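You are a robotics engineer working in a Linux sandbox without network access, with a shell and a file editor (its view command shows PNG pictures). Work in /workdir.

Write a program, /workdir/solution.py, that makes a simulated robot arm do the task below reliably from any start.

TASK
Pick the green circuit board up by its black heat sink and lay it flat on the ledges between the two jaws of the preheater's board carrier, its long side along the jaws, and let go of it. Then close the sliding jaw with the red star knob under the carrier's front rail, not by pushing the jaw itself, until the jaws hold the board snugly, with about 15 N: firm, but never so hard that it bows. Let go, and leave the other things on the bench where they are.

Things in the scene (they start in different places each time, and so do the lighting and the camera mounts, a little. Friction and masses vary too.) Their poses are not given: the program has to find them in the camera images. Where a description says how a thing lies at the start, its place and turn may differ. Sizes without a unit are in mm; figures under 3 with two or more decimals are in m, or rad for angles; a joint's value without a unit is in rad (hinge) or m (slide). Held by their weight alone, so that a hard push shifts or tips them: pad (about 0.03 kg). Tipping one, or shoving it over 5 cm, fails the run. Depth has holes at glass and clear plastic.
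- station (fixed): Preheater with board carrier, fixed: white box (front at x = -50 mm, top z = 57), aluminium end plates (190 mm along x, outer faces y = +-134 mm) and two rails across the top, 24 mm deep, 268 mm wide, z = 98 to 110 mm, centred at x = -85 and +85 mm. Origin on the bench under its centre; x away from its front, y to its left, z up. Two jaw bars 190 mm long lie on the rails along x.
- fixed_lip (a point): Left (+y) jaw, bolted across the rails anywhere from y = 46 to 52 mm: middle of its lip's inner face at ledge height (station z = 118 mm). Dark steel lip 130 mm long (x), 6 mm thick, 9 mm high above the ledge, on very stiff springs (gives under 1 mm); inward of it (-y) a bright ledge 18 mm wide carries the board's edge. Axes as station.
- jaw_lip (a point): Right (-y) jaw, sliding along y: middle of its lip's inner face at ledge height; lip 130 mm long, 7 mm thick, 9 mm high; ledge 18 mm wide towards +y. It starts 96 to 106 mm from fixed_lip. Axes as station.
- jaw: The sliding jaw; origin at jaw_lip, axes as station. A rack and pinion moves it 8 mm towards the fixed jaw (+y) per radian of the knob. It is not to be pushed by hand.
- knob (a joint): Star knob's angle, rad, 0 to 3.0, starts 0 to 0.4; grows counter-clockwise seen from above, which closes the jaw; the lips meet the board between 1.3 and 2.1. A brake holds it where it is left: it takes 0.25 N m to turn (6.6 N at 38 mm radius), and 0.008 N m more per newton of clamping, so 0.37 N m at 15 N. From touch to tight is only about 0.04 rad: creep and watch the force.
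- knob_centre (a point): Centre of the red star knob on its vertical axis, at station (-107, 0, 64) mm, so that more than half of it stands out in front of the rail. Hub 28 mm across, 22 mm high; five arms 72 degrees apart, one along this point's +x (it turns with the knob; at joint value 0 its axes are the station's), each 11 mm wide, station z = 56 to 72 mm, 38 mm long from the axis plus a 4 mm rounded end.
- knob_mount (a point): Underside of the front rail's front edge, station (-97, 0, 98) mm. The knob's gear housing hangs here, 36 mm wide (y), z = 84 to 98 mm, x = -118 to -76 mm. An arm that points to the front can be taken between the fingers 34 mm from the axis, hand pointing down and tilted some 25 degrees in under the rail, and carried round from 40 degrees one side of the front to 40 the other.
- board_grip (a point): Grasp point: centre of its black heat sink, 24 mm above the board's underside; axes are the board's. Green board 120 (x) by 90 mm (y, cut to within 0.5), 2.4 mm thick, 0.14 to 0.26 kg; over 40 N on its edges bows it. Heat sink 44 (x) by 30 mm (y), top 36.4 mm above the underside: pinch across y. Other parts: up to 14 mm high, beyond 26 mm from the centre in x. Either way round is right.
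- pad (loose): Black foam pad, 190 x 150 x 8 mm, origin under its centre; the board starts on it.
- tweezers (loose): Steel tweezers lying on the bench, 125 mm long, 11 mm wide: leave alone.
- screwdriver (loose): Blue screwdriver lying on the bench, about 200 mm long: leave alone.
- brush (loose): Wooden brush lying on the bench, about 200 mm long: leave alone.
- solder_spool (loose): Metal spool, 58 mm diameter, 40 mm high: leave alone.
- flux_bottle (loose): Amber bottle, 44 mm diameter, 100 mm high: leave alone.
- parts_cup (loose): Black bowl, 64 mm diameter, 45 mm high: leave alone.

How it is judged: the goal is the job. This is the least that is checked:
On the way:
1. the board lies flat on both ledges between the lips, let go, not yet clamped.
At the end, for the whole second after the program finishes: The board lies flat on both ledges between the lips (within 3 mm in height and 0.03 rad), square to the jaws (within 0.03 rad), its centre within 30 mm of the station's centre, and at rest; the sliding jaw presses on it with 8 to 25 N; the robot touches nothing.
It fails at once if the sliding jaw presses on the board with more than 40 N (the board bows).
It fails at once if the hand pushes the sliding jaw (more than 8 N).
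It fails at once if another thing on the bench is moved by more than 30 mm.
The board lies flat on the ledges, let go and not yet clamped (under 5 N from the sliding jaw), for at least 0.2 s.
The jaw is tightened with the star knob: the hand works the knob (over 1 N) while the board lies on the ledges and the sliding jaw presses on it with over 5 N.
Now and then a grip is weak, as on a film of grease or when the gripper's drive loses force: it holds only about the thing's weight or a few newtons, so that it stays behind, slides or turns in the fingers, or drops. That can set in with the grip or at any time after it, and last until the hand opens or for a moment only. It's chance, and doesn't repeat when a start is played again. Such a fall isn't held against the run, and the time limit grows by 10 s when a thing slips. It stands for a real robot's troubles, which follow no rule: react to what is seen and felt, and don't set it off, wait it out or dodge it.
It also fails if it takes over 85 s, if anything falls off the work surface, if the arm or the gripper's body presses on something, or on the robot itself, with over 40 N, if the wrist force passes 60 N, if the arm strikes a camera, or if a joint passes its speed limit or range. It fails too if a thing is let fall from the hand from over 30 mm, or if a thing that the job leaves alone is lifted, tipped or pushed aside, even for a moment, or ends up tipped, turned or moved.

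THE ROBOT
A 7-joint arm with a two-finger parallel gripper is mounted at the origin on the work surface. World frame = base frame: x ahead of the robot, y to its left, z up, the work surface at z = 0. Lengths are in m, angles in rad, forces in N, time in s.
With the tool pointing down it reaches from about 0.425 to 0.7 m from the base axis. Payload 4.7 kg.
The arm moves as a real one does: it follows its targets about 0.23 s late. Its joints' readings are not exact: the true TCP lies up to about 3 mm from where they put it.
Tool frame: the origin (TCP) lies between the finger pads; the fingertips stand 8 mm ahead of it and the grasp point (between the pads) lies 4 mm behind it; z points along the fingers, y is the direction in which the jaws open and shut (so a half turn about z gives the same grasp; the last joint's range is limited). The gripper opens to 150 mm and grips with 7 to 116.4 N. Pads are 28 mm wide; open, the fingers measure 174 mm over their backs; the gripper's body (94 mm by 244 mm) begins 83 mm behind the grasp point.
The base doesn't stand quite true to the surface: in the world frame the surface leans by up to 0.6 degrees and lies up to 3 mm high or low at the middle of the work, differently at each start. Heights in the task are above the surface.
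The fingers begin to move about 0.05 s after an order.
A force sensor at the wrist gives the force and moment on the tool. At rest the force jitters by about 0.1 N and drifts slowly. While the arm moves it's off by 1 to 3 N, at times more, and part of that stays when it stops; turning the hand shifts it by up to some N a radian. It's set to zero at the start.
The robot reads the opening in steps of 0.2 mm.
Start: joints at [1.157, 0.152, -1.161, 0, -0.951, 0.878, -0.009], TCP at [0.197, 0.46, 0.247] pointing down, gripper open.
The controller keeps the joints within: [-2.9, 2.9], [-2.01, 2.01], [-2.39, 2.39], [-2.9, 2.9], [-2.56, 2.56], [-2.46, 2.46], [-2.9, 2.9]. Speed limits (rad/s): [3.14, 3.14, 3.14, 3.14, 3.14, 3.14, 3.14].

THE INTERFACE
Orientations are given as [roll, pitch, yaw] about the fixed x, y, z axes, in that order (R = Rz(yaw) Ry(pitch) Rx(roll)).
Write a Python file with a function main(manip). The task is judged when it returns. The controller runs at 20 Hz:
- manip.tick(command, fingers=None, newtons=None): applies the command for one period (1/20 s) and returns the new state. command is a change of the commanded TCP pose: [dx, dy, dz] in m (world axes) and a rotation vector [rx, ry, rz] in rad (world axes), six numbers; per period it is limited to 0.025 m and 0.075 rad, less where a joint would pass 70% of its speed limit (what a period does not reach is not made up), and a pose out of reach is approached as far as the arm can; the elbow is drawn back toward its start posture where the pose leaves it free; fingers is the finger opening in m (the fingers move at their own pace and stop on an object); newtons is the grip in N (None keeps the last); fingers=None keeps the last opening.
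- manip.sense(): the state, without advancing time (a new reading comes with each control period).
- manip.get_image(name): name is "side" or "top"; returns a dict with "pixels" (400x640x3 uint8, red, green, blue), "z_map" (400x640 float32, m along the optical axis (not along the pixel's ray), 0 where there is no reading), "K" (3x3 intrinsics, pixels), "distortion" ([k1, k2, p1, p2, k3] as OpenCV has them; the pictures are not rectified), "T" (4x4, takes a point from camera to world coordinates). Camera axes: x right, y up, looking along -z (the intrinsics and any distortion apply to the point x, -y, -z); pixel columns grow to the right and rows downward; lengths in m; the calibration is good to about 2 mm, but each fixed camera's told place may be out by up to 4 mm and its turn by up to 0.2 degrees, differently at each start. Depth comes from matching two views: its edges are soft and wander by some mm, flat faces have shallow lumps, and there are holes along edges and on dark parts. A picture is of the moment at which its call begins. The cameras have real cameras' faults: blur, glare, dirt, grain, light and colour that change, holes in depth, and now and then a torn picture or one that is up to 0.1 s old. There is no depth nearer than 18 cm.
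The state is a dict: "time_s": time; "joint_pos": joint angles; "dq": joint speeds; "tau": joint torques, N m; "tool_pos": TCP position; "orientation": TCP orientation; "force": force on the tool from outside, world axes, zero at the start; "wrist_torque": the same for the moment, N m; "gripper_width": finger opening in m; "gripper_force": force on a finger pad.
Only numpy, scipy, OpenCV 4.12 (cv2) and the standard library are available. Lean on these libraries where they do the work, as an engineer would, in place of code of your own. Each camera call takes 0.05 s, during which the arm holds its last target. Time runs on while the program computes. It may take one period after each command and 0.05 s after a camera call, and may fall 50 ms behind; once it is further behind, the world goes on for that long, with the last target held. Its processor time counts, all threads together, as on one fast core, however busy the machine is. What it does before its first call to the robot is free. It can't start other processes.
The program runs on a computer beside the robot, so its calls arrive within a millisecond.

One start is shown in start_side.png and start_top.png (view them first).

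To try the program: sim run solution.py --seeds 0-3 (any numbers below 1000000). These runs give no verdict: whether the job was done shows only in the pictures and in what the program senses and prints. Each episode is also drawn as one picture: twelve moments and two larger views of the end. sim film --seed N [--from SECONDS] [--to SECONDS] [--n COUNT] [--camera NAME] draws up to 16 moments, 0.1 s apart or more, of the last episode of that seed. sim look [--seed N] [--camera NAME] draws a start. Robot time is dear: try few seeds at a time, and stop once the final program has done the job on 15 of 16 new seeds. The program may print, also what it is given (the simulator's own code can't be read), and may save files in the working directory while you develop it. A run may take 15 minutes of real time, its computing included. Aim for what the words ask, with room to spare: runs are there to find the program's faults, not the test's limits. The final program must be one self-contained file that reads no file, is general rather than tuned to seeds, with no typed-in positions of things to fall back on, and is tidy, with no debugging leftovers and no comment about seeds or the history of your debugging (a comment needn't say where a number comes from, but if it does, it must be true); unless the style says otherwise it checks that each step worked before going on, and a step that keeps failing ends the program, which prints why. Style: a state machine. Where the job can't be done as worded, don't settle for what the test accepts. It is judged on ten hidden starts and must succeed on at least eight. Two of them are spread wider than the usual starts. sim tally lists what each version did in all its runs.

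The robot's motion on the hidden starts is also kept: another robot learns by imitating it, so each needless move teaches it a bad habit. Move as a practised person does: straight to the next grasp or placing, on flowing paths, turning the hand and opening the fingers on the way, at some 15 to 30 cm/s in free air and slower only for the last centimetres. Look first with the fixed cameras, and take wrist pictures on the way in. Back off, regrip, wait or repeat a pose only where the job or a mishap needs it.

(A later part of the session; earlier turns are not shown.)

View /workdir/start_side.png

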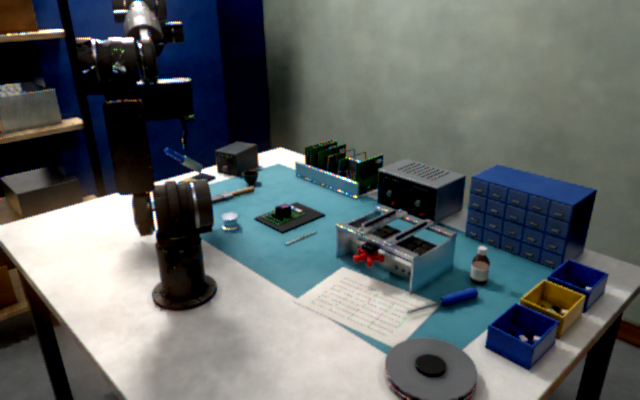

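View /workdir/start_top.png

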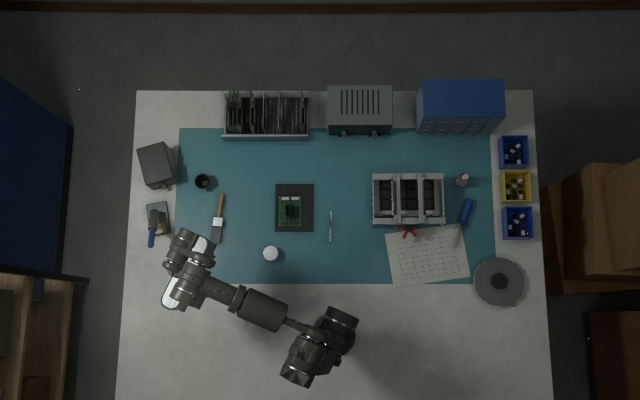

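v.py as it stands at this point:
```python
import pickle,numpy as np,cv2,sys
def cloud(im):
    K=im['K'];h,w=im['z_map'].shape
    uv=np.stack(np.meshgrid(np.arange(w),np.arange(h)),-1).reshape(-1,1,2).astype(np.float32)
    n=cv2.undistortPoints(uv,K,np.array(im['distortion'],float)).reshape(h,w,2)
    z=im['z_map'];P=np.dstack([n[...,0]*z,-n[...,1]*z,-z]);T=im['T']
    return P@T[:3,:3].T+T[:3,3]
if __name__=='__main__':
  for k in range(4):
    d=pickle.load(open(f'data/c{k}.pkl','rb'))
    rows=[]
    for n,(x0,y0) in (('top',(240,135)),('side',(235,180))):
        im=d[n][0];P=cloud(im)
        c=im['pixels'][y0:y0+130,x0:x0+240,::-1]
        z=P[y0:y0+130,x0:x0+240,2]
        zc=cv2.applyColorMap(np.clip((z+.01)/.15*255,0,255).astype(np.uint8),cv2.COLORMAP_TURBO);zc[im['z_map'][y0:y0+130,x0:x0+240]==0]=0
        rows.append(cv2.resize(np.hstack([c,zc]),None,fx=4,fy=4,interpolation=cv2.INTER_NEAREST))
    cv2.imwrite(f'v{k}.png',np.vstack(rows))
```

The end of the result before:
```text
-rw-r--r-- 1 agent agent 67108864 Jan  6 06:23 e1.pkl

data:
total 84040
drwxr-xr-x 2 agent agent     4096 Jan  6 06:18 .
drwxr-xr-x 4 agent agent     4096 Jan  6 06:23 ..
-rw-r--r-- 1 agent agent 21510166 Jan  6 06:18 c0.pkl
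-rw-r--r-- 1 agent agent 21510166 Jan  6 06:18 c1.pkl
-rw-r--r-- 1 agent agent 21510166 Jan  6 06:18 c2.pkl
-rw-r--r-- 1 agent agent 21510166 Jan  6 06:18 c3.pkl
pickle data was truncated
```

```bash
cd /workdir; cat > s1.py <<'E'
import pickle,numpy as np,cv2
u=pickle._Unpickler(open('e1.pkl','rb'))
try:u.load()
except Exception as e:print(repr(e))
ls=[v for v in u.memo.values() if isinstance(v,list) and len(v)>100];L=ls[0]
I=[v for v in u.memo.values() if isinstance(v,tuple) and len(v)==3 and isinstance(v[0],dict)]
print(len(L),len(I));pickle.dump((L,I),open('e1b.pkl','wb'))
np.set_printoptions(suppress=True,linewidth=200,precision=3)
for s in L[:64:2]+L[108:182:2]+L[290:365:2]:
    print(round(s['time_s'],2),s['cp']*1e3,(s['tool_pos']-s['cp'])*1e3,s['force'],s['wrist_torque'],round(s['gripper_width'],4))
def proj(im,P):
    c=(np.asarray(P)-im['T'][:3,3])@im['T'][:3,:3];c=c*[1,-1,-1]
    return cv2.projectPoints(c.reshape(-1,1,3),np.zeros(3),np.zeros(3),im['K'],np.array(im['distortion'],float))[0].reshape(-1,2)
rows=[]
for k in (0,1,3,4):
    s,t,sd=I[k];r=[]
    for im,h in ((t[0],.12),(sd[0],.08)):
        u,v=proj(im,s['tool_pos']+[0,0,h])[0].astype(int)
        r.append(cv2.resize(im['pixels'][v-60:v+60,u-60:u+60,::-1],(600,600),interpolation=cv2.INTER_CUBIC))
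    rows.append(np.vstack(r))
cv2.imwrite('a.png',np.hstack(rows[1:]+rows[:1]))
E
python3 s1.py
```

View /workdir/a.png

```text
EOFError()
580 9
0.25 [194.299 457.528 242.624] [-0.356  0.495  0.094] [-0.113 -0.203 -0.016] [0.004 0.014 0.003] 0.15
0.35 [197.294 454.24  242.784] [-3.349  3.781 -0.073] [-0.048 -0.057  0.032] [-0.026  0.012  0.003] 0.1363
0.45 [203.043 447.929 243.09 ] [-8.901 10.07  -0.252] [-0.095 -0.033 -0.995] [-0.01   0.036 -0.   ] 0.1154
0.55 [211.297 438.868 243.531] [-15.249  18.936   2.883] [-3.206  1.396 -0.762] [0.098 0.284 0.004] 0.0936
0.65 [221.805 427.334 244.091] [-16.415  26.633   5.014] [-0.344  1.406  0.67 ] [0.034 0.043 0.015] 0.0714
0.75 [234.316 413.6   244.759] [-20.172  30.299   4.23 ] [-1.361 -0.367  0.408] [-0.024  0.062  0.013] 0.0614
0.85 [248.581 397.942 245.52 ] [-23.814  33.476   3.519] [ 0.326 -0.541  0.012] [ 0.003  0.037 -0.005] 0.0602
0.95 [264.348 380.634 246.361] [-27.136  37.269   3.292] [-0.211 -0.338 -0.547] [0.01  0.052 0.   ] 0.06
1.05 [281.367 361.952 247.269] [-30.068  40.798   3.225] [0.567 0.262 0.065] [0.011 0.028 0.012] 0.06
1.15 [299.388 342.17  248.23 ] [-32.507  43.769   3.155] [ 1.325 -0.022 -0.059] [-0.023 -0.004  0.   ] 0.06
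1.25 [318.16  321.563 249.232] [-34.451  46.162   3.106] [ 0.926 -0.269  0.143] [-0.039 -0.002  0.006] 0.06
1.35 [337.433 300.407 250.26 ] [-35.875  47.961   3.064] [ 1.059  0.295 -1.295] [-0.047 -0.005  0.014] 0.06
1.45 [356.956 278.976 251.302] [-36.802  49.152   3.031] [ 1.738 -1.665 -0.202] [-0.031 -0.011  0.027] 0.06
1.55 [376.48  257.544 252.343] [-37.101  49.827   2.909] [ 2.276 -0.07   0.61 ] [-0.022 -0.049  0.019] 0.06
1.65 [395.753 236.388 253.371] [-37.91   49.042   1.619] [ 2.946 -0.456  0.153] [-0.042 -0.043  0.034] 0.06
1.75 [414.525 215.782 254.373] [-39.4    46.99    0.919] [ 2.585 -0.88  -0.597] [-0.072 -0.031  0.011] 0.06
1.85 [432.546 196.    255.334] [-40.549  44.582   0.557] [ 3.673 -2.307 -0.503] [-0.096 -0.06   0.026] 0.06
1.95 [449.565 177.317 256.242] [-39.906  42.523   0.726] [ 4.385 -2.264 -0.611] [-0.095 -0.072  0.04 ] 0.06
2.05 [465.332 160.01  257.083] [-37.8    40.34    0.899] [ 4.786 -2.509  0.168] [-0.103 -0.094  0.014] 0.06
2.15 [479.596 144.352 257.844] [-35.219  37.443   1.054] [ 3.258 -2.295 -0.39 ] [-0.108 -0.096  0.027] 0.06
2.25 [492.108 130.618 258.512] [-32.064  33.869   1.24 ] [ 4.305 -3.304  0.685] [-0.149 -0.095  0.036] 0.06
2.35 [502.616 119.083 259.073] [-28.27   29.414   1.436] [ 4.28  -3.53  -0.471] [-0.143 -0.123  0.039] 0.06
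2.45 [510.87  110.023 259.513] [-23.771  23.726   1.644] [ 4.141 -3.05  -0.287] [-0.12  -0.112  0.049] 0.06
2.55 [516.619 103.711 259.82 ] [-17.789  16.637   2.13 ] [ 4.204 -3.99  -0.127] [-0.153 -0.099  0.048] 0.06
2.65 [519.614 100.424 259.979] [-9.997  8.058  2.802] [ 5.322 -6.311 -0.025] [-0.33  -0.169  0.042] 0.06
2.75 [520. 100. 260.] [-4.009  4.853  3.246] [ 4.925 -4.584 -0.451] [-0.233 -0.152  0.038] 0.06
2.85 [520. 100. 260.] [-0.248  2.242  3.478] [ 4.589 -5.344  0.13 ] [-0.222 -0.132  0.053] 0.06
2.95 [520. 100. 260.] [1.415 1.808 3.696] [ 4.547 -3.946  0.19 ] [-0.131 -0.109  0.045] 0.06
3.05 [520. 100. 260.] [2.185 1.768 3.814] [ 4.492 -4.024 -0.096] [-0.123 -0.089  0.042] 0.06
3.15 [520. 100. 260.] [2.539 1.787 3.872] [ 4.494 -4.097 -0.414] [-0.11  -0.08   0.066] 0.06
3.25 [520. 100. 260.] [2.677 1.757 3.909] [ 4.459 -4.164 -0.031] [-0.142 -0.096  0.048] 0.06
3.35 [520. 100. 260.] [2.575 1.647 3.904] [ 4.298 -4.211  0.051] [-0.136 -0.084  0.039] 0.06
6.05 [ 520.    -100.     119.975] [3.064 1.896 3.968] [ 3.575 -2.536  0.039] [-0.089 -0.061  0.02 ] 0.06
6.15 [ 520.    -100.     119.782] [3.028 1.686 4.147] [ 3.734 -2.405 -0.157] [-0.097 -0.073  0.045] 0.06
6.25 [ 520.   -100.    119.41] [2.973 1.614 4.433] [ 3.64  -2.424 -0.097] [-0.082 -0.065  0.044] 0.06
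6.35 [ 520.   -100.    118.87] [2.866 1.617 4.768] [ 3.749 -2.308  0.053] [-0.064 -0.069  0.037] 0.06
6.45 [ 520.    -100.     118.177] [2.969 1.601 5.086] [ 3.824 -2.367  0.018] [-0.094 -0.069  0.033] 0.06
6.55 [ 520.    -100.     117.345] [2.827 1.62  5.383] [ 3.123 -2.583  0.009] [-0.085 -0.043  0.036] 0.06
6.65 [ 520.    -100.     116.385] [3.131 1.566 5.738] [ 3.723 -2.516  0.082] [-0.086 -0.069  0.02 ] 0.06
6.75 [ 520.    -100.     115.312] [3.042 1.576 5.987] [ 3.607 -2.347  0.185] [-0.09  -0.053  0.048] 0.06
6.85 [ 520.   -100.    114.14] [3.023 1.58  6.228] [ 3.725 -2.437  0.094] [-0.099 -0.064  0.039] 0.06
6.95 [ 520.   -100.    112.88] [3.005 1.585 6.434] [ 3.364 -2.443  0.38 ] [-0.085 -0.066  0.041] 0.06
7.05 [ 520.    -100.     111.547] [3.004 1.596 6.624] [ 3.504 -2.788  0.176] [-0.08  -0.056  0.035] 0.06
7.15 [ 520.    -100.     110.155] [2.99  1.593 6.774] [ 3.527 -2.364  0.419] [-0.086 -0.059  0.028] 0.06
7.25 [ 520.    -100.     108.715] [2.985 1.596 6.894] [ 3.671 -2.45  -0.325] [-0.081 -0.063  0.04 ] 0.06
7.35 [ 520.    -100.     107.242] [2.988 1.594 6.999] [ 3.856 -2.664  0.264] [-0.097 -0.054  0.049] 0.06
7.45 [ 520.   -100.    105.75] [2.986 1.594 7.071] [ 3.748 -2.658 -0.082] [-0.098 -0.063  0.034] 0.06
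7.55 [ 520.   -100.    104.25] [2.987 1.595 7.113] [ 3.928 -2.319  0.122] [-0.091 -0.063  0.031] 0.06
7.65 [ 520.    -100.     102.758] [2.983 1.588 7.125] [ 3.677 -2.587  0.028] [-0.087 -0.056  0.045] 0.06
7.75 [ 520.    -100.     101.285] [2.983 1.59  7.11 ] [ 3.595 -2.374  0.006] [-0.091 -0.067  0.031] 0.06
7.85 [ 520.    -100.      99.845] [2.988 1.591 7.065] [ 3.878 -2.529  0.234] [-0.091 -0.059  0.035] 0.06
7.95 [ 520.    -100.      98.453] [2.987 1.591 6.987] [ 3.572 -2.492  0.172] [-0.089 -0.079  0.042] 0.06
8.05 [ 520.   -100.     97.12] [2.986 1.579 6.885] [ 3.758 -2.254 -0.019] [-0.082 -0.071  0.024] 0.06
8.15 [ 520.   -100.     95.86] [2.981 1.587 6.758] [ 3.475 -2.565  0.18 ] [-0.094 -0.072  0.039] 0.06
8.25 [ 520.    -100.      94.688] [2.977 1.591 6.589] [ 3.499 -2.899  0.341] [-0.097 -0.059  0.03 ] 0.06
8.35 [ 520.    -100.      93.615] [2.984 1.588 6.407] [ 3.331 -3.008  0.552] [-0.118 -0.061  0.048] 0.06
8.45 [ 520.    -100.      92.655] [2.986 1.594 6.189] [ 3.38  -2.538  0.389] [-0.087 -0.06   0.041] 0.06
8.55 [ 520.    -100.      91.823] [2.983 1.58  5.94 ] [ 3.621 -2.506  0.042] [-0.091 -0.075  0.039] 0.06
8.65 [ 520.   -100.     91.13] [2.978 1.592 5.666] [ 3.57  -2.968 -0.069] [-0.087 -0.057  0.035] 0.06
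8.75 [ 520.   -100.     90.59] [2.979 1.58  5.363] [ 3.773 -2.476  0.027] [-0.086 -0.07   0.028] 0.06
8.85 [ 520.    -100.      90.217] [2.964 1.581 5.025] [ 3.531 -2.421 -0.049] [-0.09  -0.063  0.045] 0.06
8.95 [ 520.    -100.      90.025] [2.983 1.579 4.672] [ 3.232 -2.675  0.104] [-0.114 -0.051  0.037] 0.06
9.05 [ 520. -100.   90.] [2.976 1.586 4.303] [ 3.321 -2.889  0.016] [-0.1   -0.057  0.021] 0.06
9.15 [ 520. -100.   90.] [2.977 1.585 4.084] [ 3.455 -2.761  0.108] [-0.094 -0.068  0.044] 0.06
9.25 [ 520. -100.   90.] [2.988 1.579 3.993] [ 3.386 -2.722  0.261] [-0.09  -0.05   0.036] 0.06
9.35 [ 520. -100.   90.] [2.986 1.584 3.948] [ 3.541 -2.762  0.203] [-0.095 -0.055  0.034] 0.06
9.45 [ 520. -100.   90.] [3.005 1.58  3.936] [ 3.464 -2.714  0.156] [-0.094 -0.059  0.032] 0.06
9.55 [ 520. -100.   90.] [3.002 1.589 3.925] [ 3.477 -2.714  0.229] [-0.105 -0.048  0.032] 0.06
9.65 [ 520. -100.   90.] [3.009 1.574 3.914] [ 3.434 -2.877  0.277] [-0.102 -0.062  0.022] 0.06
15.75 [ 400.    -249.996  100.   ] [2.603 2.023 3.865] [ 2.357 -1.205  2.126] [-0.512  0.503 -0.012] 0.0251
15.85 [ 400.    -249.964  100.   ] [2.624 2.122 3.916] [ 2.046 -1.071  2.245] [-0.51   0.5   -0.009] 0.0251
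15.95 [ 400.    -249.902  100.   ] [2.553 2.26  3.938] [ 2.06  -0.873  2.184] [-0.498  0.49  -0.007] 0.0251
16.05 [ 400.    -249.812  100.   ] [2.573 2.227 3.923] [ 1.904 -1.052  2.151] [-0.506  0.498 -0.013] 0.0251
16.15 [ 400.    -249.696  100.   ] [2.801 1.796 3.953] [ 1.978 -1.007  2.174] [-0.514  0.483 -0.012] 0.0251
16.25 [ 400.    -249.557  100.   ] [2.854 1.62  3.921] [ 1.963 -1.034  2.263] [-0.488  0.504 -0.012] 0.0251
16.35 [ 400.    -249.398  100.   ] [2.886 1.445 3.895] [ 1.794 -1.029  2.385] [-0.49   0.511 -0.012] 0.0251
16.45 [ 400.    -249.219  100.   ] [2.876 1.321 3.844] [ 1.785 -1.035  2.224] [-0.499  0.496 -0.021] 0.0251
16.55 [ 400.    -249.023  100.   ] [2.87  1.177 3.794] [ 1.856 -0.884  2.296] [-0.498  0.502 -0.024] 0.0251
16.65 [ 400.    -248.813  100.   ] [2.852 1.034 3.752] [ 1.781 -1.019  2.343] [-0.497  0.51  -0.017] 0.0251
16.75 [ 400.    -248.591  100.   ] [2.991 1.157 3.723] [ 1.712 -0.787  2.257] [-0.5    0.516 -0.003] 0.0251
16.85 [ 400.    -248.359  100.   ] [3.068 1.105 3.683] [ 1.893 -0.951  2.297] [-0.504  0.499 -0.004] 0.0251
16.95 [ 400.    -248.119  100.   ] [3.11  1.021 3.638] [ 2.001 -1.271  2.152] [-0.502  0.502 -0.025] 0.0251
17.05 [ 400.    -247.874  100.   ] [3.146 0.904 3.596] [ 2.023 -1.282  2.313] [-0.521  0.495 -0.01 ] 0.0251
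17.15 [ 400.    -247.625  100.   ] [3.186 0.787 3.564] [ 1.813 -1.243  2.336] [-0.495  0.499 -0.024] 0.0251
17.25 [ 400.    -247.375  100.   ] [3.231 0.673 3.535] [ 1.712 -1.153  2.288] [-0.518  0.502 -0.02 ] 0.0251
17.35 [ 400.    -247.126  100.   ] [3.285 0.579 3.5  ] [ 2.073 -1.309  2.016] [-0.505  0.481 -0.017] 0.0251
17.45 [ 400.    -246.881  100.   ] [3.47  0.29  4.078] [ 1.787 -1.59   2.265] [-0.525  0.476 -0.028] 0.0251
17.55 [ 400.    -246.641  100.   ] [3.584 0.113 4.546] [ 1.81  -1.34   1.794] [-0.513  0.514 -0.03 ] 0.0251
17.65 [ 400.    -246.409  100.   ] [ 3.722 -0.102  4.922] [ 1.665 -1.417  1.648] [-0.493  0.509 -0.009] 0.0251
17.75 [ 400.    -246.187  100.   ] [ 3.842 -0.261  5.204] [ 1.557 -1.157  1.937] [-0.504  0.518 -0.006] 0.0251
17.85 [ 400.    -245.977  100.   ] [ 3.969 -0.391  5.396] [ 1.344 -1.369  1.928] [-0.536  0.559 -0.012] 0.0251
17.95 [ 400.    -245.781  100.   ] [3.765 0.5   4.907] [ 1.864 -0.67   2.447] [-0.492  0.512 -0.004] 0.0251
18.05 [ 400.    -245.602  100.   ] [3.517 0.878 4.507] [ 2.155 -1.16   2.594] [-0.509  0.493 -0.008] 0.0251
18.15 [ 400.    -245.443  100.   ] [3.367 1.112 4.286] [ 2.116 -1.122  2.369] [-0.503  0.499 -0.012] 0.0251
18.25 [ 400.    -245.304  100.   ] [3.286 1.262 4.165] [ 1.79  -1.328  2.301] [-0.511  0.497 -0.029] 0.0251
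18.35 [ 400.    -245.188  100.   ] [3.234 1.374 4.095] [ 2.06  -1.409  2.231] [-0.502  0.502 -0.021] 0.0251
18.45 [ 400.    -245.098  100.   ] [3.201 1.451 4.055] [ 1.919 -1.456  2.385] [-0.512  0.483 -0.048] 0.0251
18.55 [ 400.    -245.036  100.   ] [3.197 1.52  4.04 ] [ 2.07  -1.327  2.516] [-0.515  0.505 -0.021] 0.0251
18.65 [ 400.    -245.004  100.   ] [3.18  1.592 4.021] [ 2.039 -1.256  2.27 ] [-0.502  0.499 -0.023] 0.0251
18.75 [ 400. -245.  100.] [3.175 1.661 4.02 ] [ 1.973 -1.344  2.329] [-0.493  0.49  -0.009] 0.0251
18.85 [ 400. -245.  100.] [3.18  1.701 4.009] [ 1.994 -1.365  2.379] [-0.509  0.501 -0.013] 0.0251
18.95 [ 400. -245.  100.] [3.158 1.738 3.996] [ 2.095 -1.364  2.278] [-0.511  0.498 -0.015] 0.0251
19.05 [ 400. -245.  100.] [3.141 1.782 3.987] [ 2.211 -1.482  2.334] [-0.516  0.479 -0.032] 0.0251
19.15 [ 400. -245.  100.] [3.121 1.823 3.965] [ 2.223 -1.417  2.317] [-0.511  0.493 -0.015] 0.0251
19.25 [ 400. -245.  100.] [3.118 1.844 3.964] [ 2.076 -1.28   2.34 ] [-0.508  0.496 -0.023] 0.0251
19.35 [ 400. -245.  100.] [3.098 1.901 3.943] [ 2.034 -1.339  2.206] [-0.521  0.488 -0.018] 0.0251
19.45 [ 399.945 -244.64   100.   ] [3.146 1.558 3.936] [ 1.949 -1.317  2.34 ] [-0.505  0.511 -0.027] 0.0251
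```

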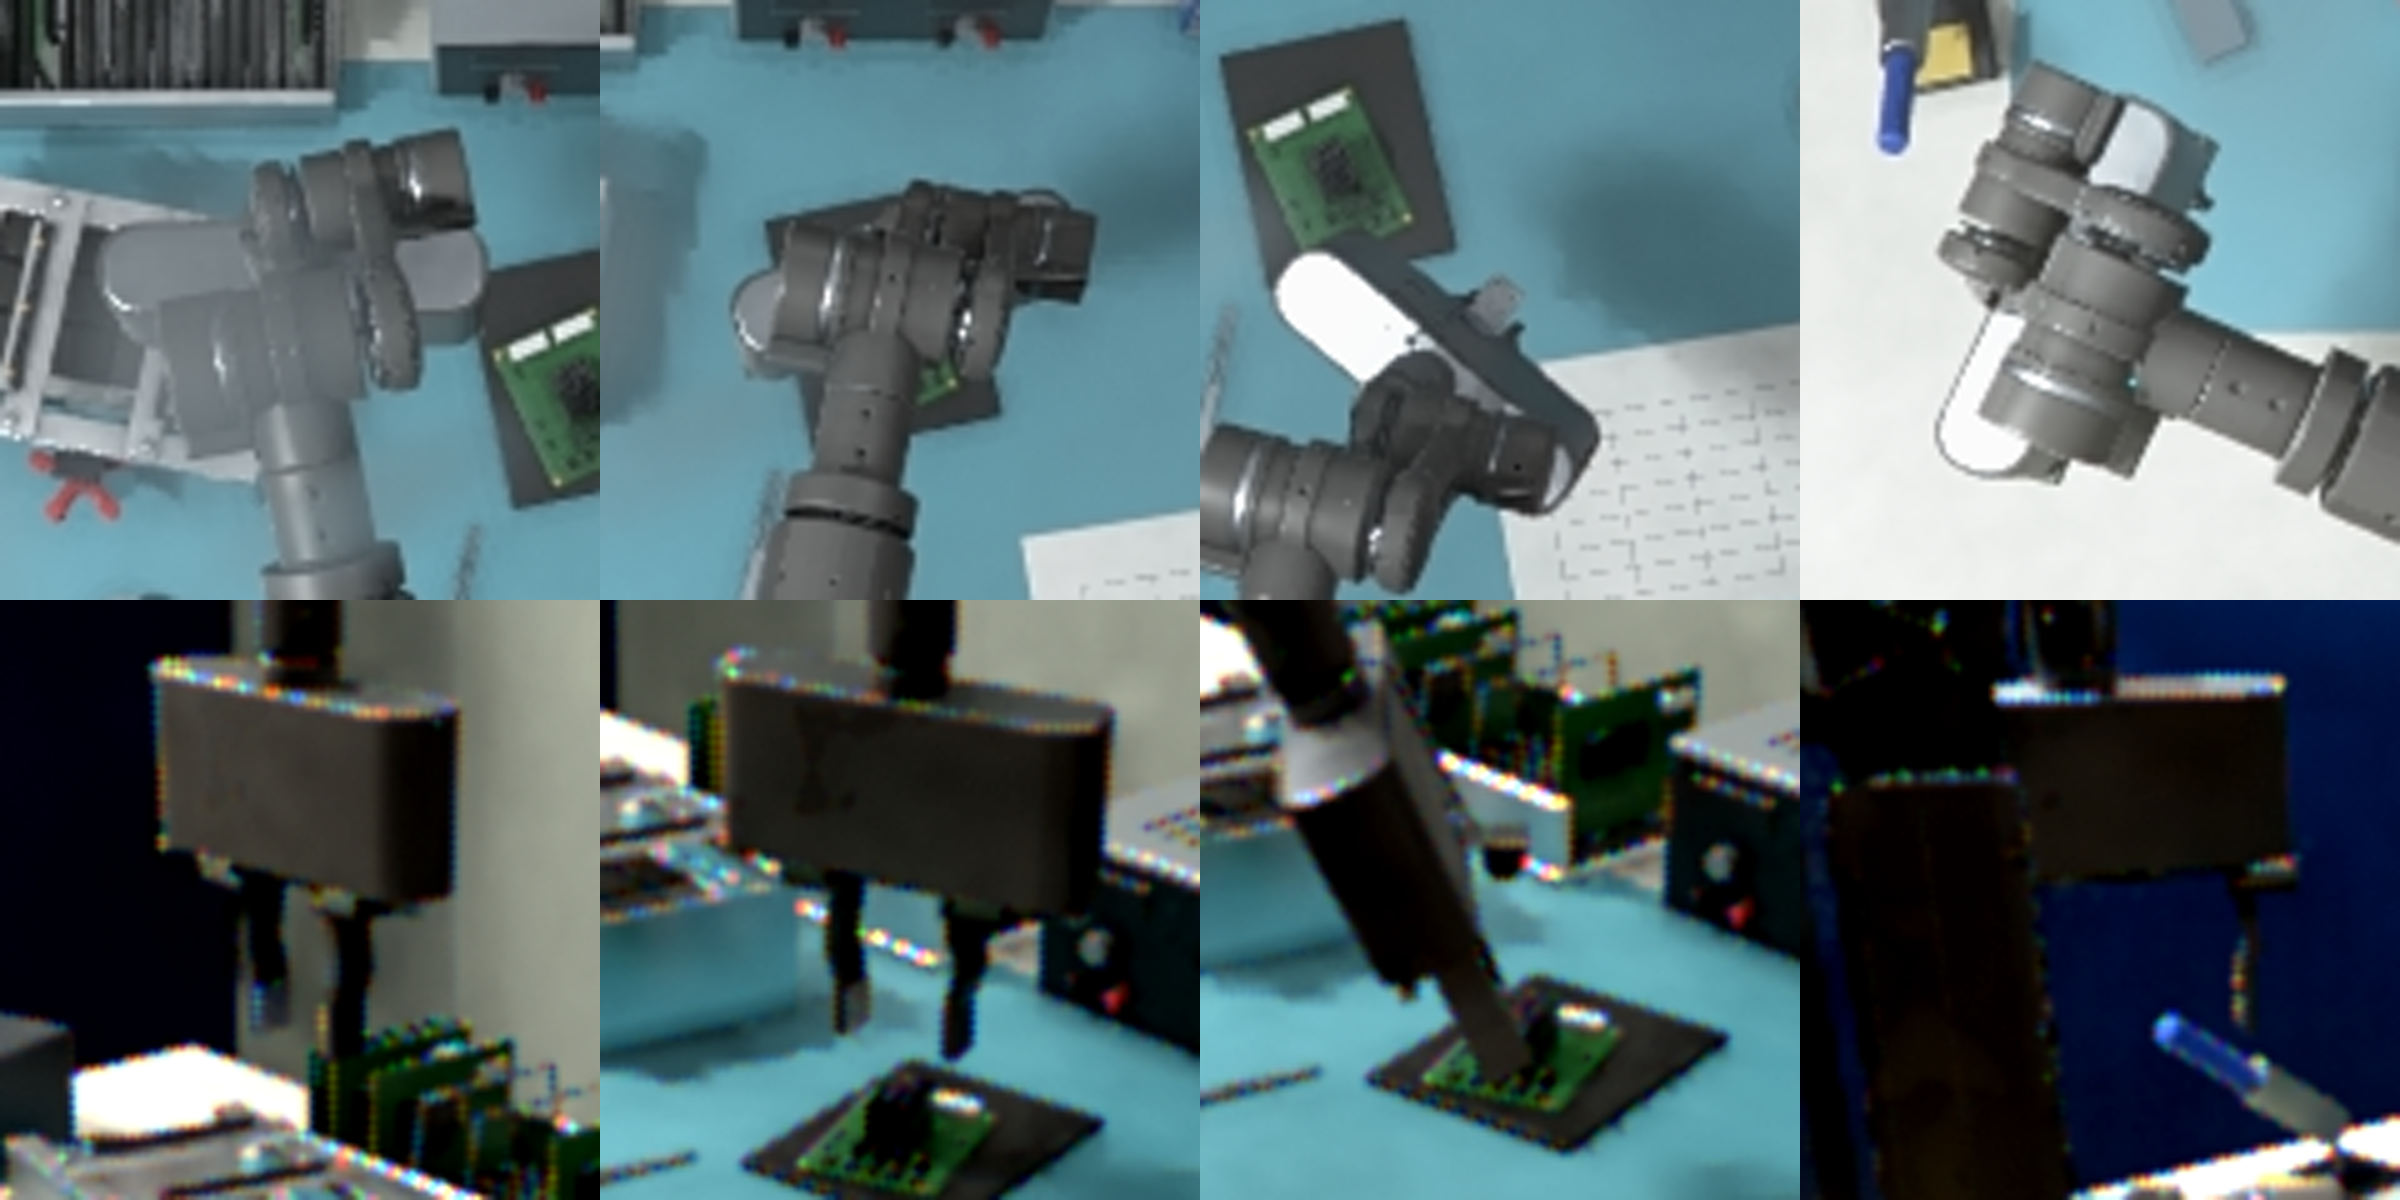

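```bash
cd /workdir; cat >> v.py <<'E'
def proj(im,P):
    c=(np.asarray(P,float)-im['T'][:3,3])@im['T'][:3,:3];c=c*[1,-1,-1]
    return cv2.projectPoints(c.reshape(-1,1,3),np.zeros(3),np.zeros(3),im['K'],np.array(im['distortion'],float))[0].reshape(c.shape[:-1]+(2,))
def ortho(im,c,z,half,res,px=None):
    g=np.arange(half,-half,-res);X,Y=np.meshgrid(g+c[0],g+c[1],indexing='ij')
    uv=proj(im,np.dstack([X,Y,X*0+z])).astype(np.float32)
    return cv2.remap(im['pixels'] if px is None else px,uv[...,0],uv[...,1],cv2.INTER_CUBIC)
E
cat > v3.py <<'E'
from v import *
r=[];r2=[]
for k in range(4):
    d=pickle.load(open(f'data/c{k}.pkl','rb'))
    for n,o in (('top',r),('side',r2)):
        px=np.mean([i['pixels'] for i in d[n]],0).astype(np.uint8)
        a=ortho(d[n][0],(0,0),0.01,.16,.00067,px)[...,::-1].copy();c=int(.16/.00067)
        cv2.drawMarker(a,(c,c),(0,0,255));cv2.circle(a,(c,c),int(.09/.00067),(0,0,255))
        o.append(a)
cv2.imwrite('a.png',np.vstack([np.hstack(r),np.hstack(r2)]))
E
python3 v3.py
```

View /workdir/a.png

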